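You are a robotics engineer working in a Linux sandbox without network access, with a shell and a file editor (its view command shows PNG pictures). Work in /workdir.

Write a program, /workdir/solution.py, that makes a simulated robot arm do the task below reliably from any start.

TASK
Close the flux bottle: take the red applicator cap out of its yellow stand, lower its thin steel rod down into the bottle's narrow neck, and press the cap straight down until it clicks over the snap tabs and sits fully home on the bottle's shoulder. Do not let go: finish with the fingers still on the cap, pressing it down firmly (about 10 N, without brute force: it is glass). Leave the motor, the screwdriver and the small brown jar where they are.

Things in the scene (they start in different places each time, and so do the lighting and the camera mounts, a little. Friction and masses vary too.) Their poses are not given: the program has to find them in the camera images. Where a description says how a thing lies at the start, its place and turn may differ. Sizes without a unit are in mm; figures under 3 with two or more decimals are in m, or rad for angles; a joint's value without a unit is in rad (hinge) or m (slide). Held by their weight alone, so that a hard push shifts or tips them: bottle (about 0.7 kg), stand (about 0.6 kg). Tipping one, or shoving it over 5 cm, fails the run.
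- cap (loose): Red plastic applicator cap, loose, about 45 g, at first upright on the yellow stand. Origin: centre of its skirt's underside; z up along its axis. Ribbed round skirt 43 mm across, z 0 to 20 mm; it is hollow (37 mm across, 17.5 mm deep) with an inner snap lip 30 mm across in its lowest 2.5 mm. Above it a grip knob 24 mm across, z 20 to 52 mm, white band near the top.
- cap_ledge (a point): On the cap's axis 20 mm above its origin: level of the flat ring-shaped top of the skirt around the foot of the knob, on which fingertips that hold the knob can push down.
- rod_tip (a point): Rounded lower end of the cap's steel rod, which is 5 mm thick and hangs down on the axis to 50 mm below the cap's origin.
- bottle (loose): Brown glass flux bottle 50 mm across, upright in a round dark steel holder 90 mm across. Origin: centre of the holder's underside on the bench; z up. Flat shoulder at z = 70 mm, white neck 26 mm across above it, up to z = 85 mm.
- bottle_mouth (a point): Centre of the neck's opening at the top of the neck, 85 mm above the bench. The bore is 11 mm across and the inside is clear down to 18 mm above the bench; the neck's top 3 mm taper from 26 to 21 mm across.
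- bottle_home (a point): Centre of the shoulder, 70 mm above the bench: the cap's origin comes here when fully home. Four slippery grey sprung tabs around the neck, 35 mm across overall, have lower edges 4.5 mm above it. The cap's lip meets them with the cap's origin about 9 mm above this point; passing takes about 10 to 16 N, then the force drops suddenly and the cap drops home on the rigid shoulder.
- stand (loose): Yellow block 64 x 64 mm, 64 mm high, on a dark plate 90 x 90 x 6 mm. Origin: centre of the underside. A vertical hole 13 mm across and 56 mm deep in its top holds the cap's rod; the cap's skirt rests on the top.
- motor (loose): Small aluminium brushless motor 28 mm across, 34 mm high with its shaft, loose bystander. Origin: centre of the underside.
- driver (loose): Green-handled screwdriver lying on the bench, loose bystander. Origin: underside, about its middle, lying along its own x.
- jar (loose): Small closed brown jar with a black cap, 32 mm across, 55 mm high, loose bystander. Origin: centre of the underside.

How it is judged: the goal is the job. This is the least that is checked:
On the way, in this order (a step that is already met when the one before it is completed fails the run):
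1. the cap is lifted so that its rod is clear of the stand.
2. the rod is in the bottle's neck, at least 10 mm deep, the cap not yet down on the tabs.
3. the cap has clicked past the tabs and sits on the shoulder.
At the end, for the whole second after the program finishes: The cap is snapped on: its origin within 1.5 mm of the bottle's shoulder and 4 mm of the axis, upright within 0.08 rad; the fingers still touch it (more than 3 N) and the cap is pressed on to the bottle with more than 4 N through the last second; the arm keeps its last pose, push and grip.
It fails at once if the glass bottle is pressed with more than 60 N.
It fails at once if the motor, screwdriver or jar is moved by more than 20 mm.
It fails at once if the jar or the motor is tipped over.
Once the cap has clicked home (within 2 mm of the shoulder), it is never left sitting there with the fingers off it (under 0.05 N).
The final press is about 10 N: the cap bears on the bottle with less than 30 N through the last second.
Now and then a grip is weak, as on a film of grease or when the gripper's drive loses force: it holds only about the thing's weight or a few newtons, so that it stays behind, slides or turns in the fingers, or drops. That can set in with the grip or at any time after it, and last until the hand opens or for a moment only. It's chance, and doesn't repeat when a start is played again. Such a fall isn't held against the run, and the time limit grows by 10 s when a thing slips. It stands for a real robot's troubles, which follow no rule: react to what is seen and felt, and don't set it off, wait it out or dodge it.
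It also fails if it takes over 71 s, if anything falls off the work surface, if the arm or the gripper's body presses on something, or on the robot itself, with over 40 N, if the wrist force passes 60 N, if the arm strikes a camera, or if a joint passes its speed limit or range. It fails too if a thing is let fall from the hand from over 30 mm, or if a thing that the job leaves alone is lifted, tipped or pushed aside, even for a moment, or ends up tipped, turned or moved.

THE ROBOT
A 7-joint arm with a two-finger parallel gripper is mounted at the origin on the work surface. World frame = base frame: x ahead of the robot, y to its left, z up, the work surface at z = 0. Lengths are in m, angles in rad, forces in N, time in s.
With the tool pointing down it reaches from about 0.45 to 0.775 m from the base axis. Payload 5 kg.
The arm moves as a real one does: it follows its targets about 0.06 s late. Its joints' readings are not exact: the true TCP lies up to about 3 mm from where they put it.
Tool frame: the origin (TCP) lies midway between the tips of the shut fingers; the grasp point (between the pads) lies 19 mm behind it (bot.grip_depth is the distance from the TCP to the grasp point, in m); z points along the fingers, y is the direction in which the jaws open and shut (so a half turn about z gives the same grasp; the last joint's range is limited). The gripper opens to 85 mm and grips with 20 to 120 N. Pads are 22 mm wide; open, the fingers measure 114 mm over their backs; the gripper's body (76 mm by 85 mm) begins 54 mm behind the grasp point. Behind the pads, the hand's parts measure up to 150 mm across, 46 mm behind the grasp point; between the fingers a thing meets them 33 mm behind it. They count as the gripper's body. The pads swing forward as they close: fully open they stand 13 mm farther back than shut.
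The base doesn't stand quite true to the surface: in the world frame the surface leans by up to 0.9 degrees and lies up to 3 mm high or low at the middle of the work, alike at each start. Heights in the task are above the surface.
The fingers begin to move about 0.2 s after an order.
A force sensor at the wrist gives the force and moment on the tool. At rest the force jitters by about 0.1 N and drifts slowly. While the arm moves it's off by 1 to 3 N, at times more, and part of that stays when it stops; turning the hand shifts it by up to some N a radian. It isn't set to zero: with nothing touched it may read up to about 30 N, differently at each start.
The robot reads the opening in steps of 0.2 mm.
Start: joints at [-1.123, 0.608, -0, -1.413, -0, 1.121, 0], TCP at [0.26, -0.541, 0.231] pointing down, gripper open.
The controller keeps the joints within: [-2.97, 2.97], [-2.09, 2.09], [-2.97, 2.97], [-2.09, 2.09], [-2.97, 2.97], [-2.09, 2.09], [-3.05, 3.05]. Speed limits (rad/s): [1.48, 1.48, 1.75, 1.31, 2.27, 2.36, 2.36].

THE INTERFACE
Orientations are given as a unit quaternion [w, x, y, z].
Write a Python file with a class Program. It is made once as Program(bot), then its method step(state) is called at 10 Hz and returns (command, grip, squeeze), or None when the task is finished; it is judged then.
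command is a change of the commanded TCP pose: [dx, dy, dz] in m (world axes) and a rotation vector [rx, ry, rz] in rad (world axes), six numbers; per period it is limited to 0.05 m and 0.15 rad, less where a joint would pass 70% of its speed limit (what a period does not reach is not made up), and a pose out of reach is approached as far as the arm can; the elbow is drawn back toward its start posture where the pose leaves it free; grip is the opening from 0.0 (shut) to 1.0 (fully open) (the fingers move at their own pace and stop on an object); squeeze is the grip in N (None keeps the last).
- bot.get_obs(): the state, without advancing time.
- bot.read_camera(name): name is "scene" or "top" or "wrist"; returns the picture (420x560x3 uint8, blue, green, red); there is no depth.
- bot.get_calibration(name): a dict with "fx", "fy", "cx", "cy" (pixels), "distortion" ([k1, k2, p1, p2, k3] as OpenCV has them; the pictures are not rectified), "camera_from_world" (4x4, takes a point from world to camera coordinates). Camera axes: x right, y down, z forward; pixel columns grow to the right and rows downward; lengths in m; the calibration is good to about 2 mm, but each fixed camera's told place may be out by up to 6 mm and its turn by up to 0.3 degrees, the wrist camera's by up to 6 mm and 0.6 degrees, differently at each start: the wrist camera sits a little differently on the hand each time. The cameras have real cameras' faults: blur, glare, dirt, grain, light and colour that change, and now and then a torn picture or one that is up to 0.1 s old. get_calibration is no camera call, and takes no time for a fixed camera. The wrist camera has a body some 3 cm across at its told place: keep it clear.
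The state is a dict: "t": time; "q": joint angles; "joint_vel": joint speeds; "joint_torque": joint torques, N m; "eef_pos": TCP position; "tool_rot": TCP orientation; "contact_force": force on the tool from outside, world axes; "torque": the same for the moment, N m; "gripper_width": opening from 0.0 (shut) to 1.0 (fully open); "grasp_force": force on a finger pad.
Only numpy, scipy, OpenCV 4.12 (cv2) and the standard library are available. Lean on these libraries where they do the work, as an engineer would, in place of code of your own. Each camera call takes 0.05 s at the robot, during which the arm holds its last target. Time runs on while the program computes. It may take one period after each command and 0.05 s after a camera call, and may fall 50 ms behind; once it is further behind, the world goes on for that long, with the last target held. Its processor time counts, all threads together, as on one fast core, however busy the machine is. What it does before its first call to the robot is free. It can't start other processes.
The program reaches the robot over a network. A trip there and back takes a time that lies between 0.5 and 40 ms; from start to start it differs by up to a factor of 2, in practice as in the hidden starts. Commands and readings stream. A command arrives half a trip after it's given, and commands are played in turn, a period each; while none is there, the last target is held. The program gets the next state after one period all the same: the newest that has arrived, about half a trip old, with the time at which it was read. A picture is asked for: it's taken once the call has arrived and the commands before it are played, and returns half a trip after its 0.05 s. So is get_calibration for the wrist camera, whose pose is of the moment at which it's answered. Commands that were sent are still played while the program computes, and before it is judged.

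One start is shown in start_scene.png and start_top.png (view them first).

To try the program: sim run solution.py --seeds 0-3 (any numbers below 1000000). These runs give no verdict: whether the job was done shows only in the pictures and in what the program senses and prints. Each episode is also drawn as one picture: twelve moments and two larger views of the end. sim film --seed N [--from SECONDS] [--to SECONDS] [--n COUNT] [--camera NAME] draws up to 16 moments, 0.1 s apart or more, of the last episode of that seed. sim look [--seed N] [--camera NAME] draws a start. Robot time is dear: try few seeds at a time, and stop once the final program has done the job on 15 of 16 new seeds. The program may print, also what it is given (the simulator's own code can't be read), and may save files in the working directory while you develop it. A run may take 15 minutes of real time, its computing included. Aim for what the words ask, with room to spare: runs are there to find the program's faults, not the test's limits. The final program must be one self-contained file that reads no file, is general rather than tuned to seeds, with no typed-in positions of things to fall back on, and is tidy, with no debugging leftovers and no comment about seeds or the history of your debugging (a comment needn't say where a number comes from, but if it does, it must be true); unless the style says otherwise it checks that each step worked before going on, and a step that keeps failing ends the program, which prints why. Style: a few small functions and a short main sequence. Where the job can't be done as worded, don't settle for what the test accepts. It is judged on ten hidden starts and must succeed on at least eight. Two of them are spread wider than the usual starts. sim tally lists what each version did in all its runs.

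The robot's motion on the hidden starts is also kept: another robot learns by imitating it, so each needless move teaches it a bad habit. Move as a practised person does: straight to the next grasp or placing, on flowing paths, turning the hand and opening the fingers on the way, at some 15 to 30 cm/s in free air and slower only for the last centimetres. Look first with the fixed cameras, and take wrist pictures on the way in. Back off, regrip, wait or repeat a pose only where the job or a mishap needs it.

```bash
cd /workdir; ls -la; sim --help; nproc; python3 -c "import cv2,scipy,numpy;print(cv2.__version__,scipy.__version__,numpy.__version__)"
```

View /workdir/start_scene.png

View /workdir/start_top.png

```text
total 560
drwxr-xr-x  3 agent agent   4096 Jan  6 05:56 .
drwxr-xr-x 23 root  root    4096 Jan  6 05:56 ..
drwxr-xr-x  2 agent agent   4096 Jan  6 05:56 pics
-rw-r--r--  1 agent agent 343489 Jan  1  1970 start_scene.png
-rw-r--r--  1 agent agent 213610 Jan  1  1970 start_top.png
usage: sim [-h] {run,look,film,tally} ...

positional arguments:
  {run,look,film,tally}

options:
  -h, --help            show this help message and exit
4
4.12.0 1.16.1 2.3.5
```

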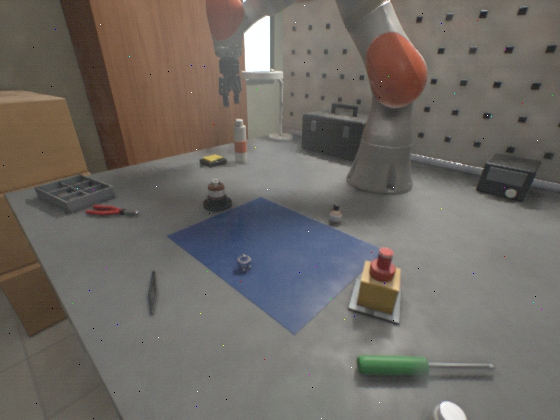

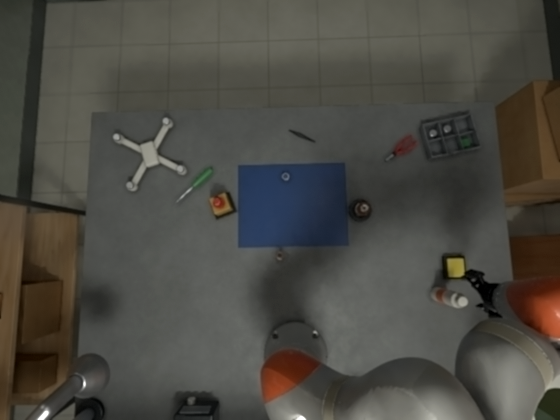

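```bash
cd /workdir; for c in run look film tally; do sim $c --help; done; ls pics; 
cat > probe.py <<'E'
import numpy as np, cv2, pickle, time
np.set_printoptions(precision=4, suppress=True, linewidth=150)
class Program:
    def __init__(s,bot):
        s.bot=bot
        print([a for a in dir(bot) if not a.startswith('_')], bot.grip_depth)
        print(bot.get_obs())
        d={'obs':bot.get_obs()}
        for n in ['scene','top','wrist']:
            d[n]=(bot.read_camera(n),bot.get_calibration(n)); print(n,d[n][1])
        pickle.dump(d,open('/workdir/data/start_%d.pkl'%int(time.time()*1000),'wb'))
    def step(s,st):
        return None
E
mkdir -p data; sim run probe.py --seeds 0-1; ls data pics
```

```text
usage: sim run [-h] [--seeds SEEDS] [--film] program

positional arguments:
  program

options:
  -h, --help     show this help message and exit
  --seeds SEEDS
  --film
usage: sim look [-h] [--seed SEED] [--camera CAMERA]

options:
  -h, --help       show this help message and exit
  --seed SEED
  --camera CAMERA
usage: sim film [-h] [--seed SEED] [--from START] [--to STOP] [--n N]
                [--camera CAMERA]

options:
  -h, --help       show this help message and exit
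  --seed SEED
  --from START
  --to STOP
  --n N
  --camera CAMERA
usage: sim tally [-h] [program]

positional arguments:
  program

options:
  -h, --help  show this help message and exit
seed 0: ran (1.48 s)
  peaks (forces smoothed over 0.04 s; joint_speed as a share of its limit): {'wrist_N': 0.04, 'joint_speed': 0.0}
  printed:
    ['PlanningError', 'get_calibration', 'get_obs', 'grip_depth', 'read_camera'] 0.0187
    {'t': 0.0, 'q': array([-1.123 ,  0.6078,  0.    , -1.4132, -0.    ,  1.1206,  0.    ]), 'joint_vel': array([-0.0014, -0.0005, -0.0011,  0.0004,  0.0006,  0.0023,  0.0001]), 'joint_torque': array([  0.6045, -57.859 ,  -0.1686,  24.0494,  -0.6274,  -0.0138,   0.0567]), 'eef_pos': array([ 0.2598, -0.5408,  0.2313]), 'tool_rot': array([ 0.    ,  0.8465, -0.5325,  0.    ]), 'contact_force': array([  4.7174,   8.8565, -14.8213]), 'torque': array([ 0.2761, -0.0227,  0.0717]), 'grasp_force': 0.0, 'gripper_width': 1.0000585480093676}
    scene {'fx': 287.7, 'fy': 287.7, 'cx': 279.5, 'cy': 209.5, 'distortion': array([-0.0076,  0.0103,  0.    ,  0.    ,  0.    ]), 'camera_from_world': array([[-0.6682,  0.7438,  0.0185,  0.3389],
           [ 0.3665,  0.3507, -0.8618, -0.1469],
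           [-0.6475, -0.5691, -0.5069,  1.122 ],
           [ 0.    ,  0.    ,  0.    ,  1.    ]])}
    top {'fx': 305.9816666666667, 'fy': 305.795, 'cx': 280.67833333333334, 'cy': 213.79333333333335, 'distortion': array([0., 0., 0., 0., 0.]), 'camera_from_world': array([[-0.0073, -1.    ,  0.0005,  0.0182],
           [-0.991 ,  0.0072, -0.1339,  0.5599],
           [ 0.1338, -0.0015, -0.991 ,  1.1464],
           [ 0.    ,  0.    ,  0.    ,  1.    ]])}
    wrist {'fx': 376.88000000000005, 'fy': 377.70833333333337, 'cx': 279.5, 'cy': 209.5, 'distortion': array([-0.0602,  0.06  ,  0.    ,  0.    ,  0.    ]), 'camera_from_world': array([[-0.9007, -0.4344,  0.0003,  0.0206],
           [-0.4196,  0.8702,  0.2581,  0.5446],
           [-0.1124,  0.2324, -0.9661,  0.5324],
           [ 0.    ,  0.    ,  0.    ,  1.    ]])}
seed 1: ran (1.47 s)
  peaks (forces smoothed over 0.04 s; joint_speed as a share of its limit): {'wrist_N': 0.04, 'joint_speed': 0.0}
  printed:
    ['PlanningError', 'get_calibration', 'get_obs', 'grip_depth', 'read_camera'] 0.0187
    {'t': 0.0, 'q': array([-1.123 ,  0.6078,  0.    , -1.4132,  0.    ,  1.1206, -0.    ]), 'joint_vel': array([-0.0013, -0.0001,  0.0014,  0.0016,  0.0008,  0.0013,  0.0005]), 'joint_torque': array([  0.6128, -57.7974,  -0.139 ,  24.1228,  -0.5725,   0.0099,   0.0558]), 'eef_pos': array([ 0.2598, -0.5408,  0.2313]), 'tool_rot': array([-0.    ,  0.8465, -0.5325, -0.    ]), 'contact_force': array([ 1.2608, -8.5931, -3.8259]), 'torque': array([ 0.0238, -0.0076,  0.0023]), 'grasp_force': 0.0, 'gripper_width': 1.0000585480093676}
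    scene {'fx': 287.7, 'fy': 287.7, 'cx': 279.5, 'cy': 209.5, 'distortion': array([-0.0076,  0.0103,  0.    ,  0.    ,  0.    ]), 'camera_from_world': array([[-0.636 ,  0.7715,  0.0168,  0.3137],
           [ 0.3634,  0.3186, -0.8755, -0.1515],
           [-0.6808, -0.5507, -0.483 ,  1.1083],
           [ 0.    ,  0.    ,  0.    ,  1.    ]])}
    top {'fx': 305.9816666666667, 'fy': 305.795, 'cx': 280.67833333333334, 'cy': 213.79333333333335, 'distortion': array([0., 0., 0., 0., 0.]), 'camera_from_world': array([[-0.02  , -0.9998, -0.005 ,  0.0404],
           [-0.9896,  0.0205, -0.1425,  0.5554],
           [ 0.1426,  0.0021, -0.9898,  1.1648],
           [ 0.    ,  0.    ,  0.    ,  1.    ]])}
    wrist {'fx': 376.88000000000005, 'fy': 377.70833333333337, 'cx': 279.5, 'cy': 209.5, 'distortion': array([-0.0602,  0.06  ,  0.    ,  0.    ,  0.    ]), 'camera_from_world': array([[-0.9007, -0.4344,  0.0003,  0.0206],
           [-0.4196,  0.8702,  0.2581,  0.5446],
           [-0.1124,  0.2324, -0.9661,  0.5324],
           [ 0.    ,  0.    ,  0.    ,  1.    ]])}
2 run
data:
start_1799215000712.pkl
start_1799215001595.pkl

pics:
```

```bash
cd /workdir; sed -i '/print(/d' probe.py; sed -i "s/        for n in \['scene','top','wrist'\]:/        for n in ['scene','top','wrist']:\n            d[n]=(bot.read_camera(n),bot.get_calibration(n))/" probe.py; cat probe.py; sim run probe.py --seeds 2-15 | grep -c ran; ls data; ls . pics
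cat > mont.py <<'E'
import pickle,glob,cv2,numpy as np
fs=sorted(glob.glob('data/start_*'))
D=[pickle.load(open(f,'rb')) for f in fs]
for n in ['scene','top','wrist']:
    ims=[d[n][0] for d in D[:16]]
    if n=='top': ims=[i[60:340,70:530] for i in ims]
    cv2.imwrite(f'pics/m_{n}.png',np.vstack([np.hstack(ims[i*4:i*4+4]) for i in range(4)]))
E
python3 mont.py
```

```text
import numpy as np, cv2, pickle, time
np.set_printoptions(precision=4, suppress=True, linewidth=150)
class Program:
    def __init__(s,bot):
        s.bot=bot
        d={'obs':bot.get_obs()}
        for n in ['scene','top','wrist']:
            d[n]=(bot.read_camera(n),bot.get_calibration(n))
        pickle.dump(d,open('/workdir/data/start_%d.pkl'%int(time.time()*1000),'wb'))
    def step(s,st):
        return None
14
start_1799215000712.pkl
start_1799215001595.pkl
start_1799215016285.pkl
start_1799215016942.pkl
start_1799215016995.pkl
start_1799215017153.pkl
start_1799215023496.pkl
start_1799215024077.pkl
start_1799215024749.pkl
start_1799215024810.pkl
start_1799215030434.pkl
start_1799215031105.pkl
start_1799215031915.pkl
start_1799215031952.pkl
start_1799215036865.pkl
start_1799215037552.pkl
.:
data
pics
probe.py
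start_scene.png
start_top.png

pics:
```

View /workdir/pics/m_scene.png

View /workdir/pics/m_top.png

View /workdir/pics/m_wrist.png

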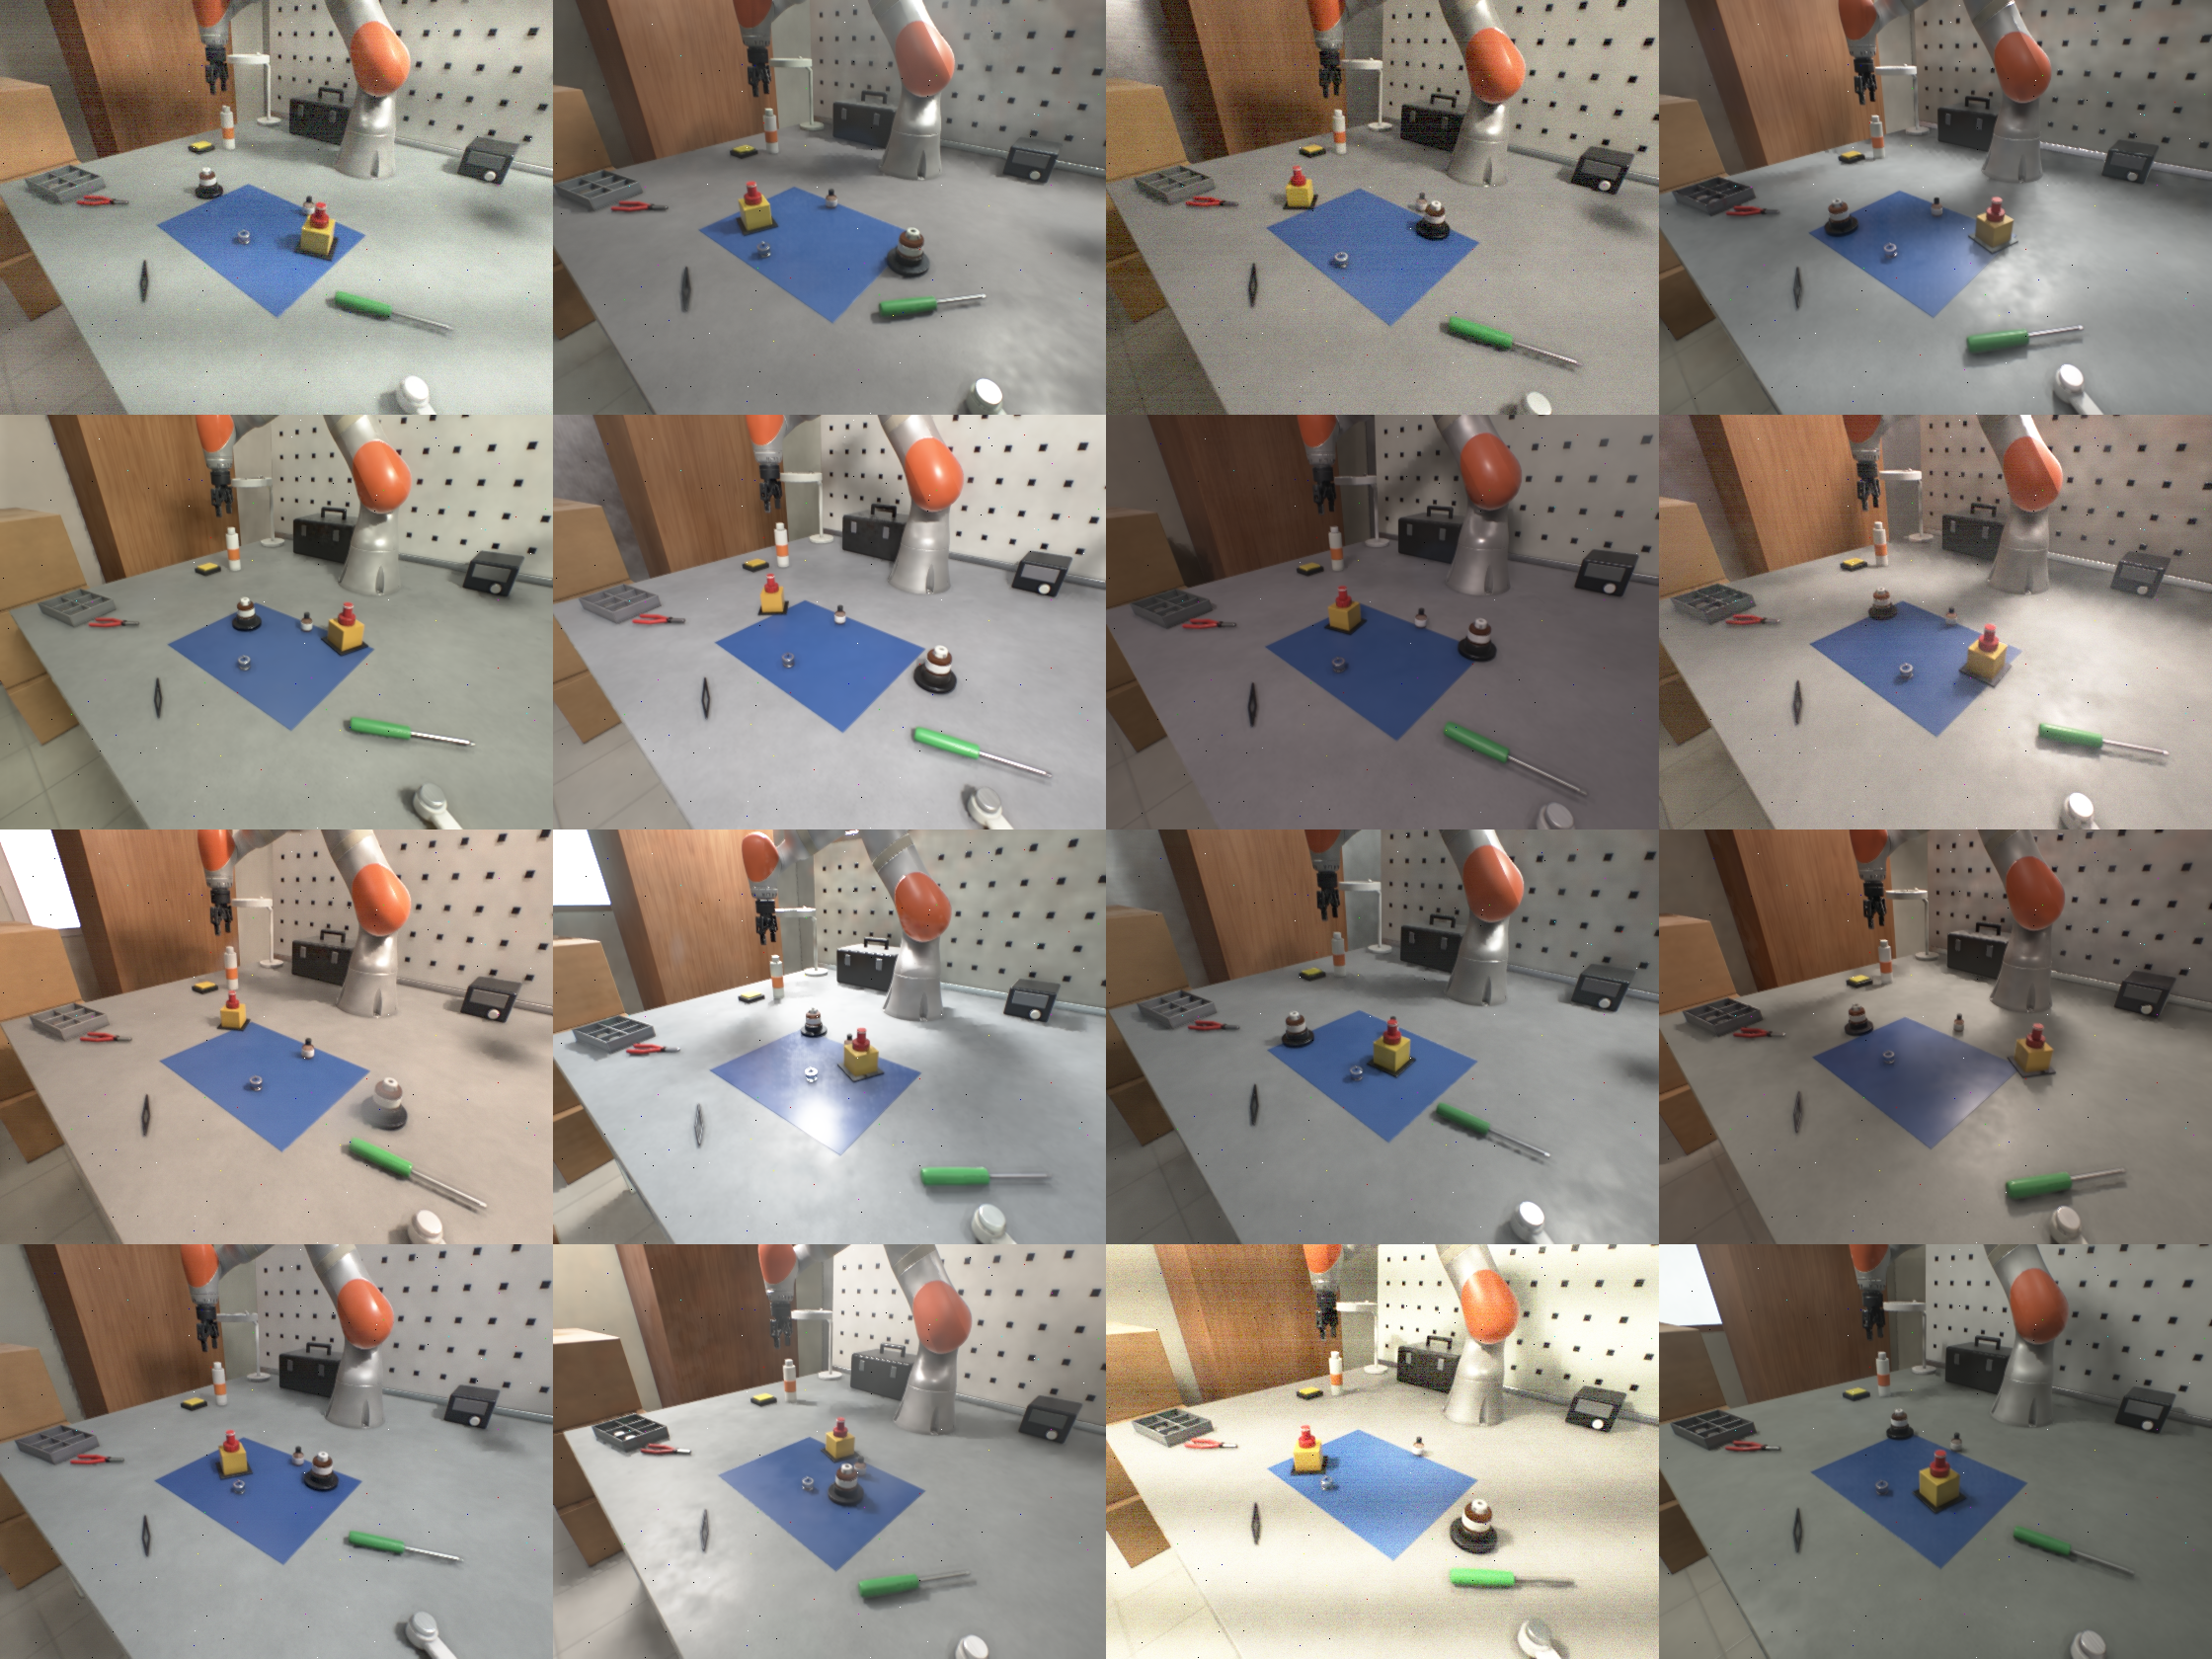

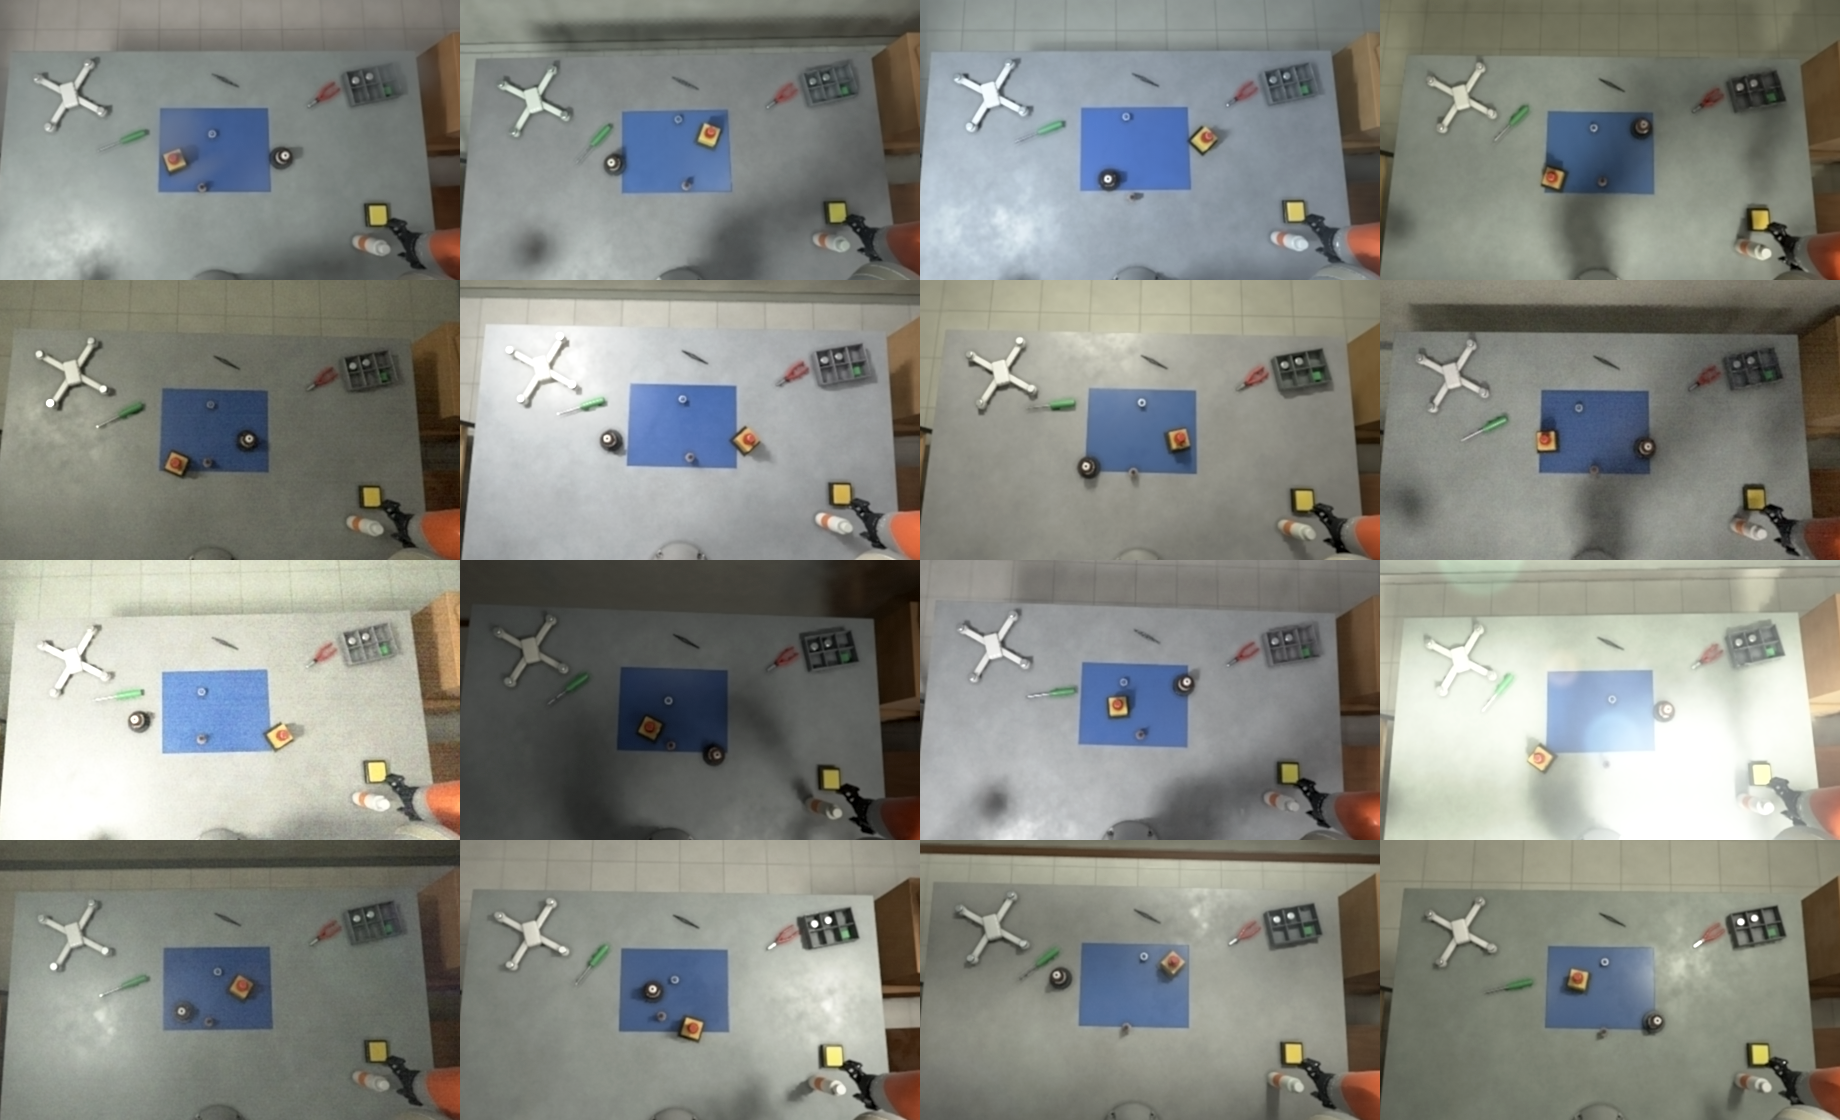

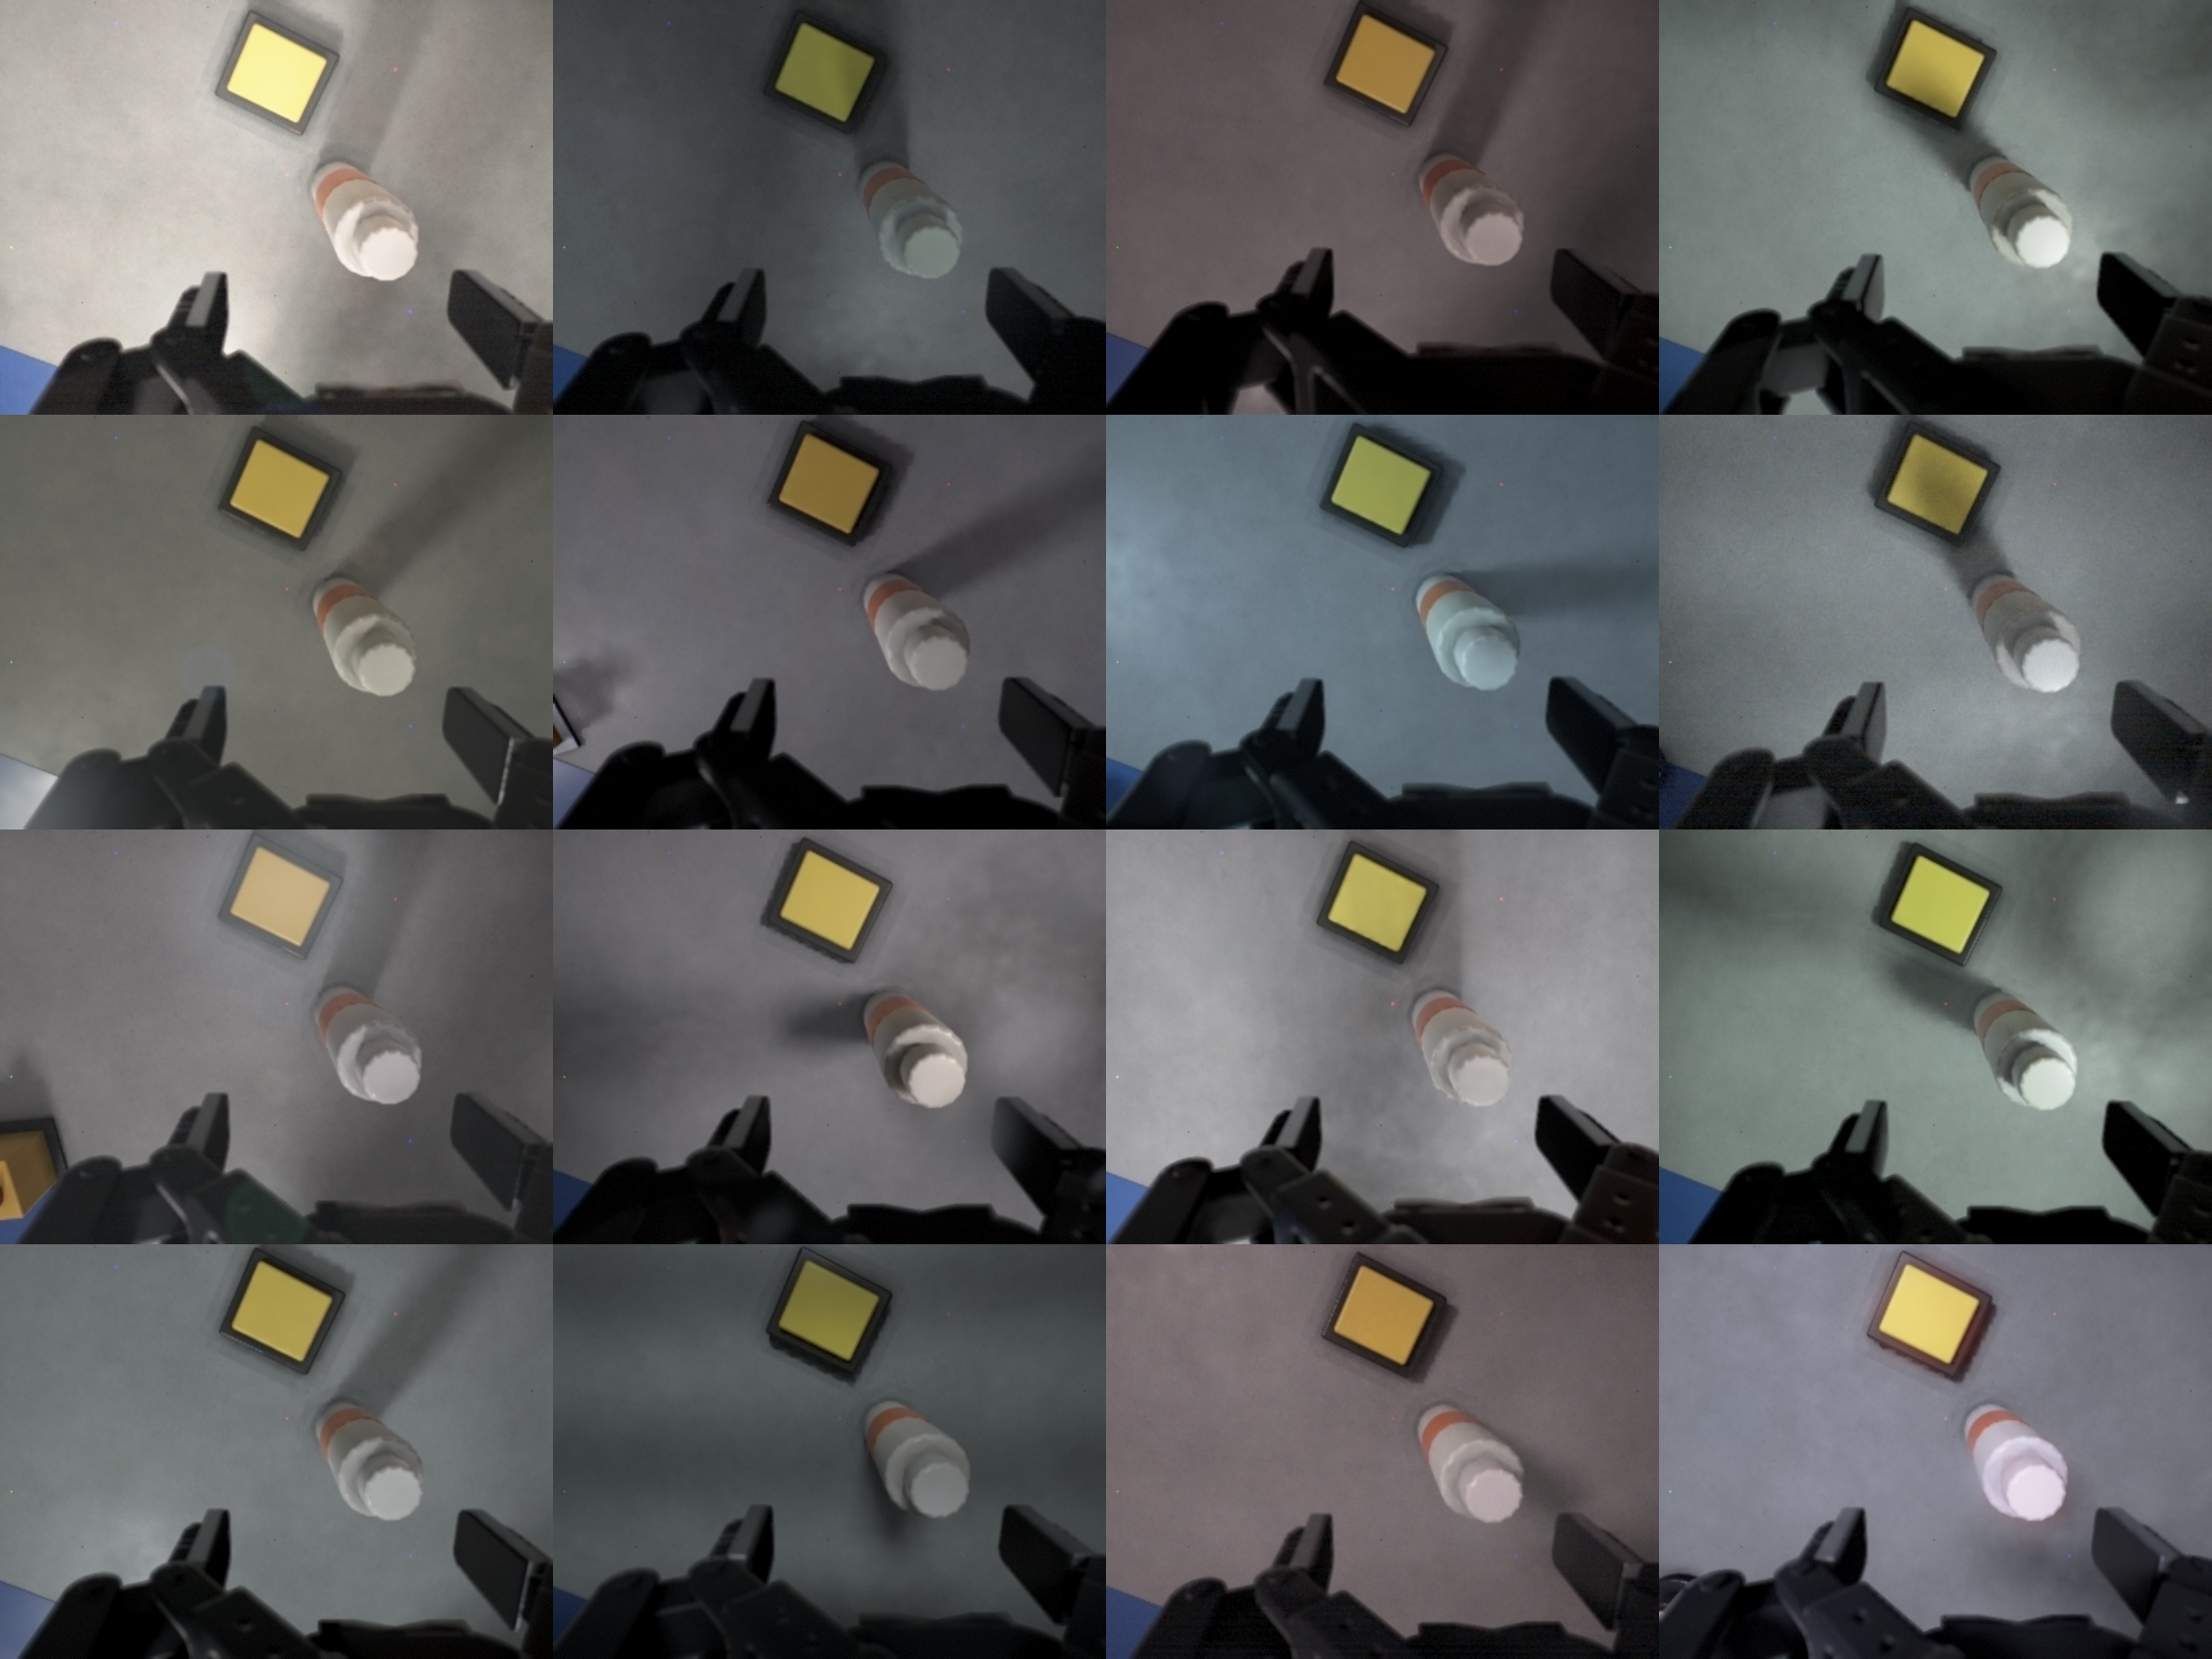

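```bash
cd /workdir; cat > geo.py <<'E'
import pickle,glob,cv2,numpy as np
from scipy.spatial.transform import Rotation as R
np.set_printoptions(precision=4, suppress=True, linewidth=150)
fs=sorted(glob.glob('data/start_*'))
D=[pickle.load(open(f,'rb')) for f in fs]
for d in D[:3]:
    o=d['obs'];T=np.eye(4);T[:3,:3]=R.from_quat(o['tool_rot'],scalar_first=True).as_matrix();T[:3,3]=o['eef_pos']
    print(np.linalg.inv(T)@np.linalg.inv(d['wrist'][1]['camera_from_world']))
print(T)
for d in D: print(np.linalg.inv(d['scene'][1]['camera_from_world'])[:3,3],np.linalg.inv(d['top'][1]['camera_from_world'])[:3,3])
cv2.imwrite('pics/z.png',np.vstack([np.hstack([cv2.resize(D[i][n][0][y:y+150,x:x+240],None,fx=4,fy=4,interpolation=cv2.INTER_CUBIC) for n,x,y in [('scene',170,150),('top',170,130)]]) for i in (5,11)]))
E
python3 geo.py
```

View /workdir/pics/z.png

```text
[[ 0.0016 -0.9661 -0.2581  0.0635]
 [ 1.      0.0015  0.0007 -0.0218]
 [-0.0003 -0.2582  0.9661 -0.1424]
 [ 0.      0.      0.      1.    ]]
[[ 0.0016 -0.9661 -0.2581  0.0635]
 [ 1.      0.0015  0.0007 -0.0218]
 [-0.0003 -0.2581  0.9661 -0.1425]
 [ 0.      0.      0.      1.    ]]
[[ 0.0016 -0.9661 -0.2581  0.0635]
 [ 1.      0.0015  0.0007 -0.0218]
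 [-0.0003 -0.2581  0.9661 -0.1425]
 [ 0.      0.      0.      1.    ]]
[[ 0.433  -0.9014  0.      0.2598]
 [-0.9014 -0.433   0.     -0.5408]
 [-0.     -0.     -1.      0.2313]
 [ 0.      0.      0.      1.    ]]
[1.0068 0.4379 0.4359] [0.4015 0.0159 1.211 ]
[1.0091 0.4166 0.3974] [0.3843 0.0265 1.2323]
[1.0129 0.4257 0.4216] [0.3941 0.0383 1.2232]
[1.0227 0.4537 0.4224] [0.3854 0.0134 1.2356]
[1.0259 0.4441 0.4214] [0.3958 0.0434 1.2375]
[1.0252 0.4286 0.4227] [0.4088 0.0266 1.2382]
[1.0005 0.4208 0.3969] [0.3809 0.0171 1.2163]
[1.0084 0.4321 0.4284] [0.4213 0.0123 1.2252]
[1.014  0.445  0.4085] [0.3947 0.0258 1.2368]
[1.0396 0.4372 0.3961] [0.4162 0.0349 1.2277]
[1.0097 0.4428 0.42  ] [0.4212 0.0167 1.2421]
[1.0013 0.4544 0.421 ] [0.3914 0.0183 1.2427]
[1.0308 0.439  0.425 ] [0.4187 0.0236 1.2385]
[1.0132 0.4437 0.4315] [0.4038 0.0331 1.2252]
[1.0253 0.4277 0.4148] [0.4154 0.0261 1.2293]
[1.0084 0.4133 0.4073] [0.3918 0.0304 1.2375]
```

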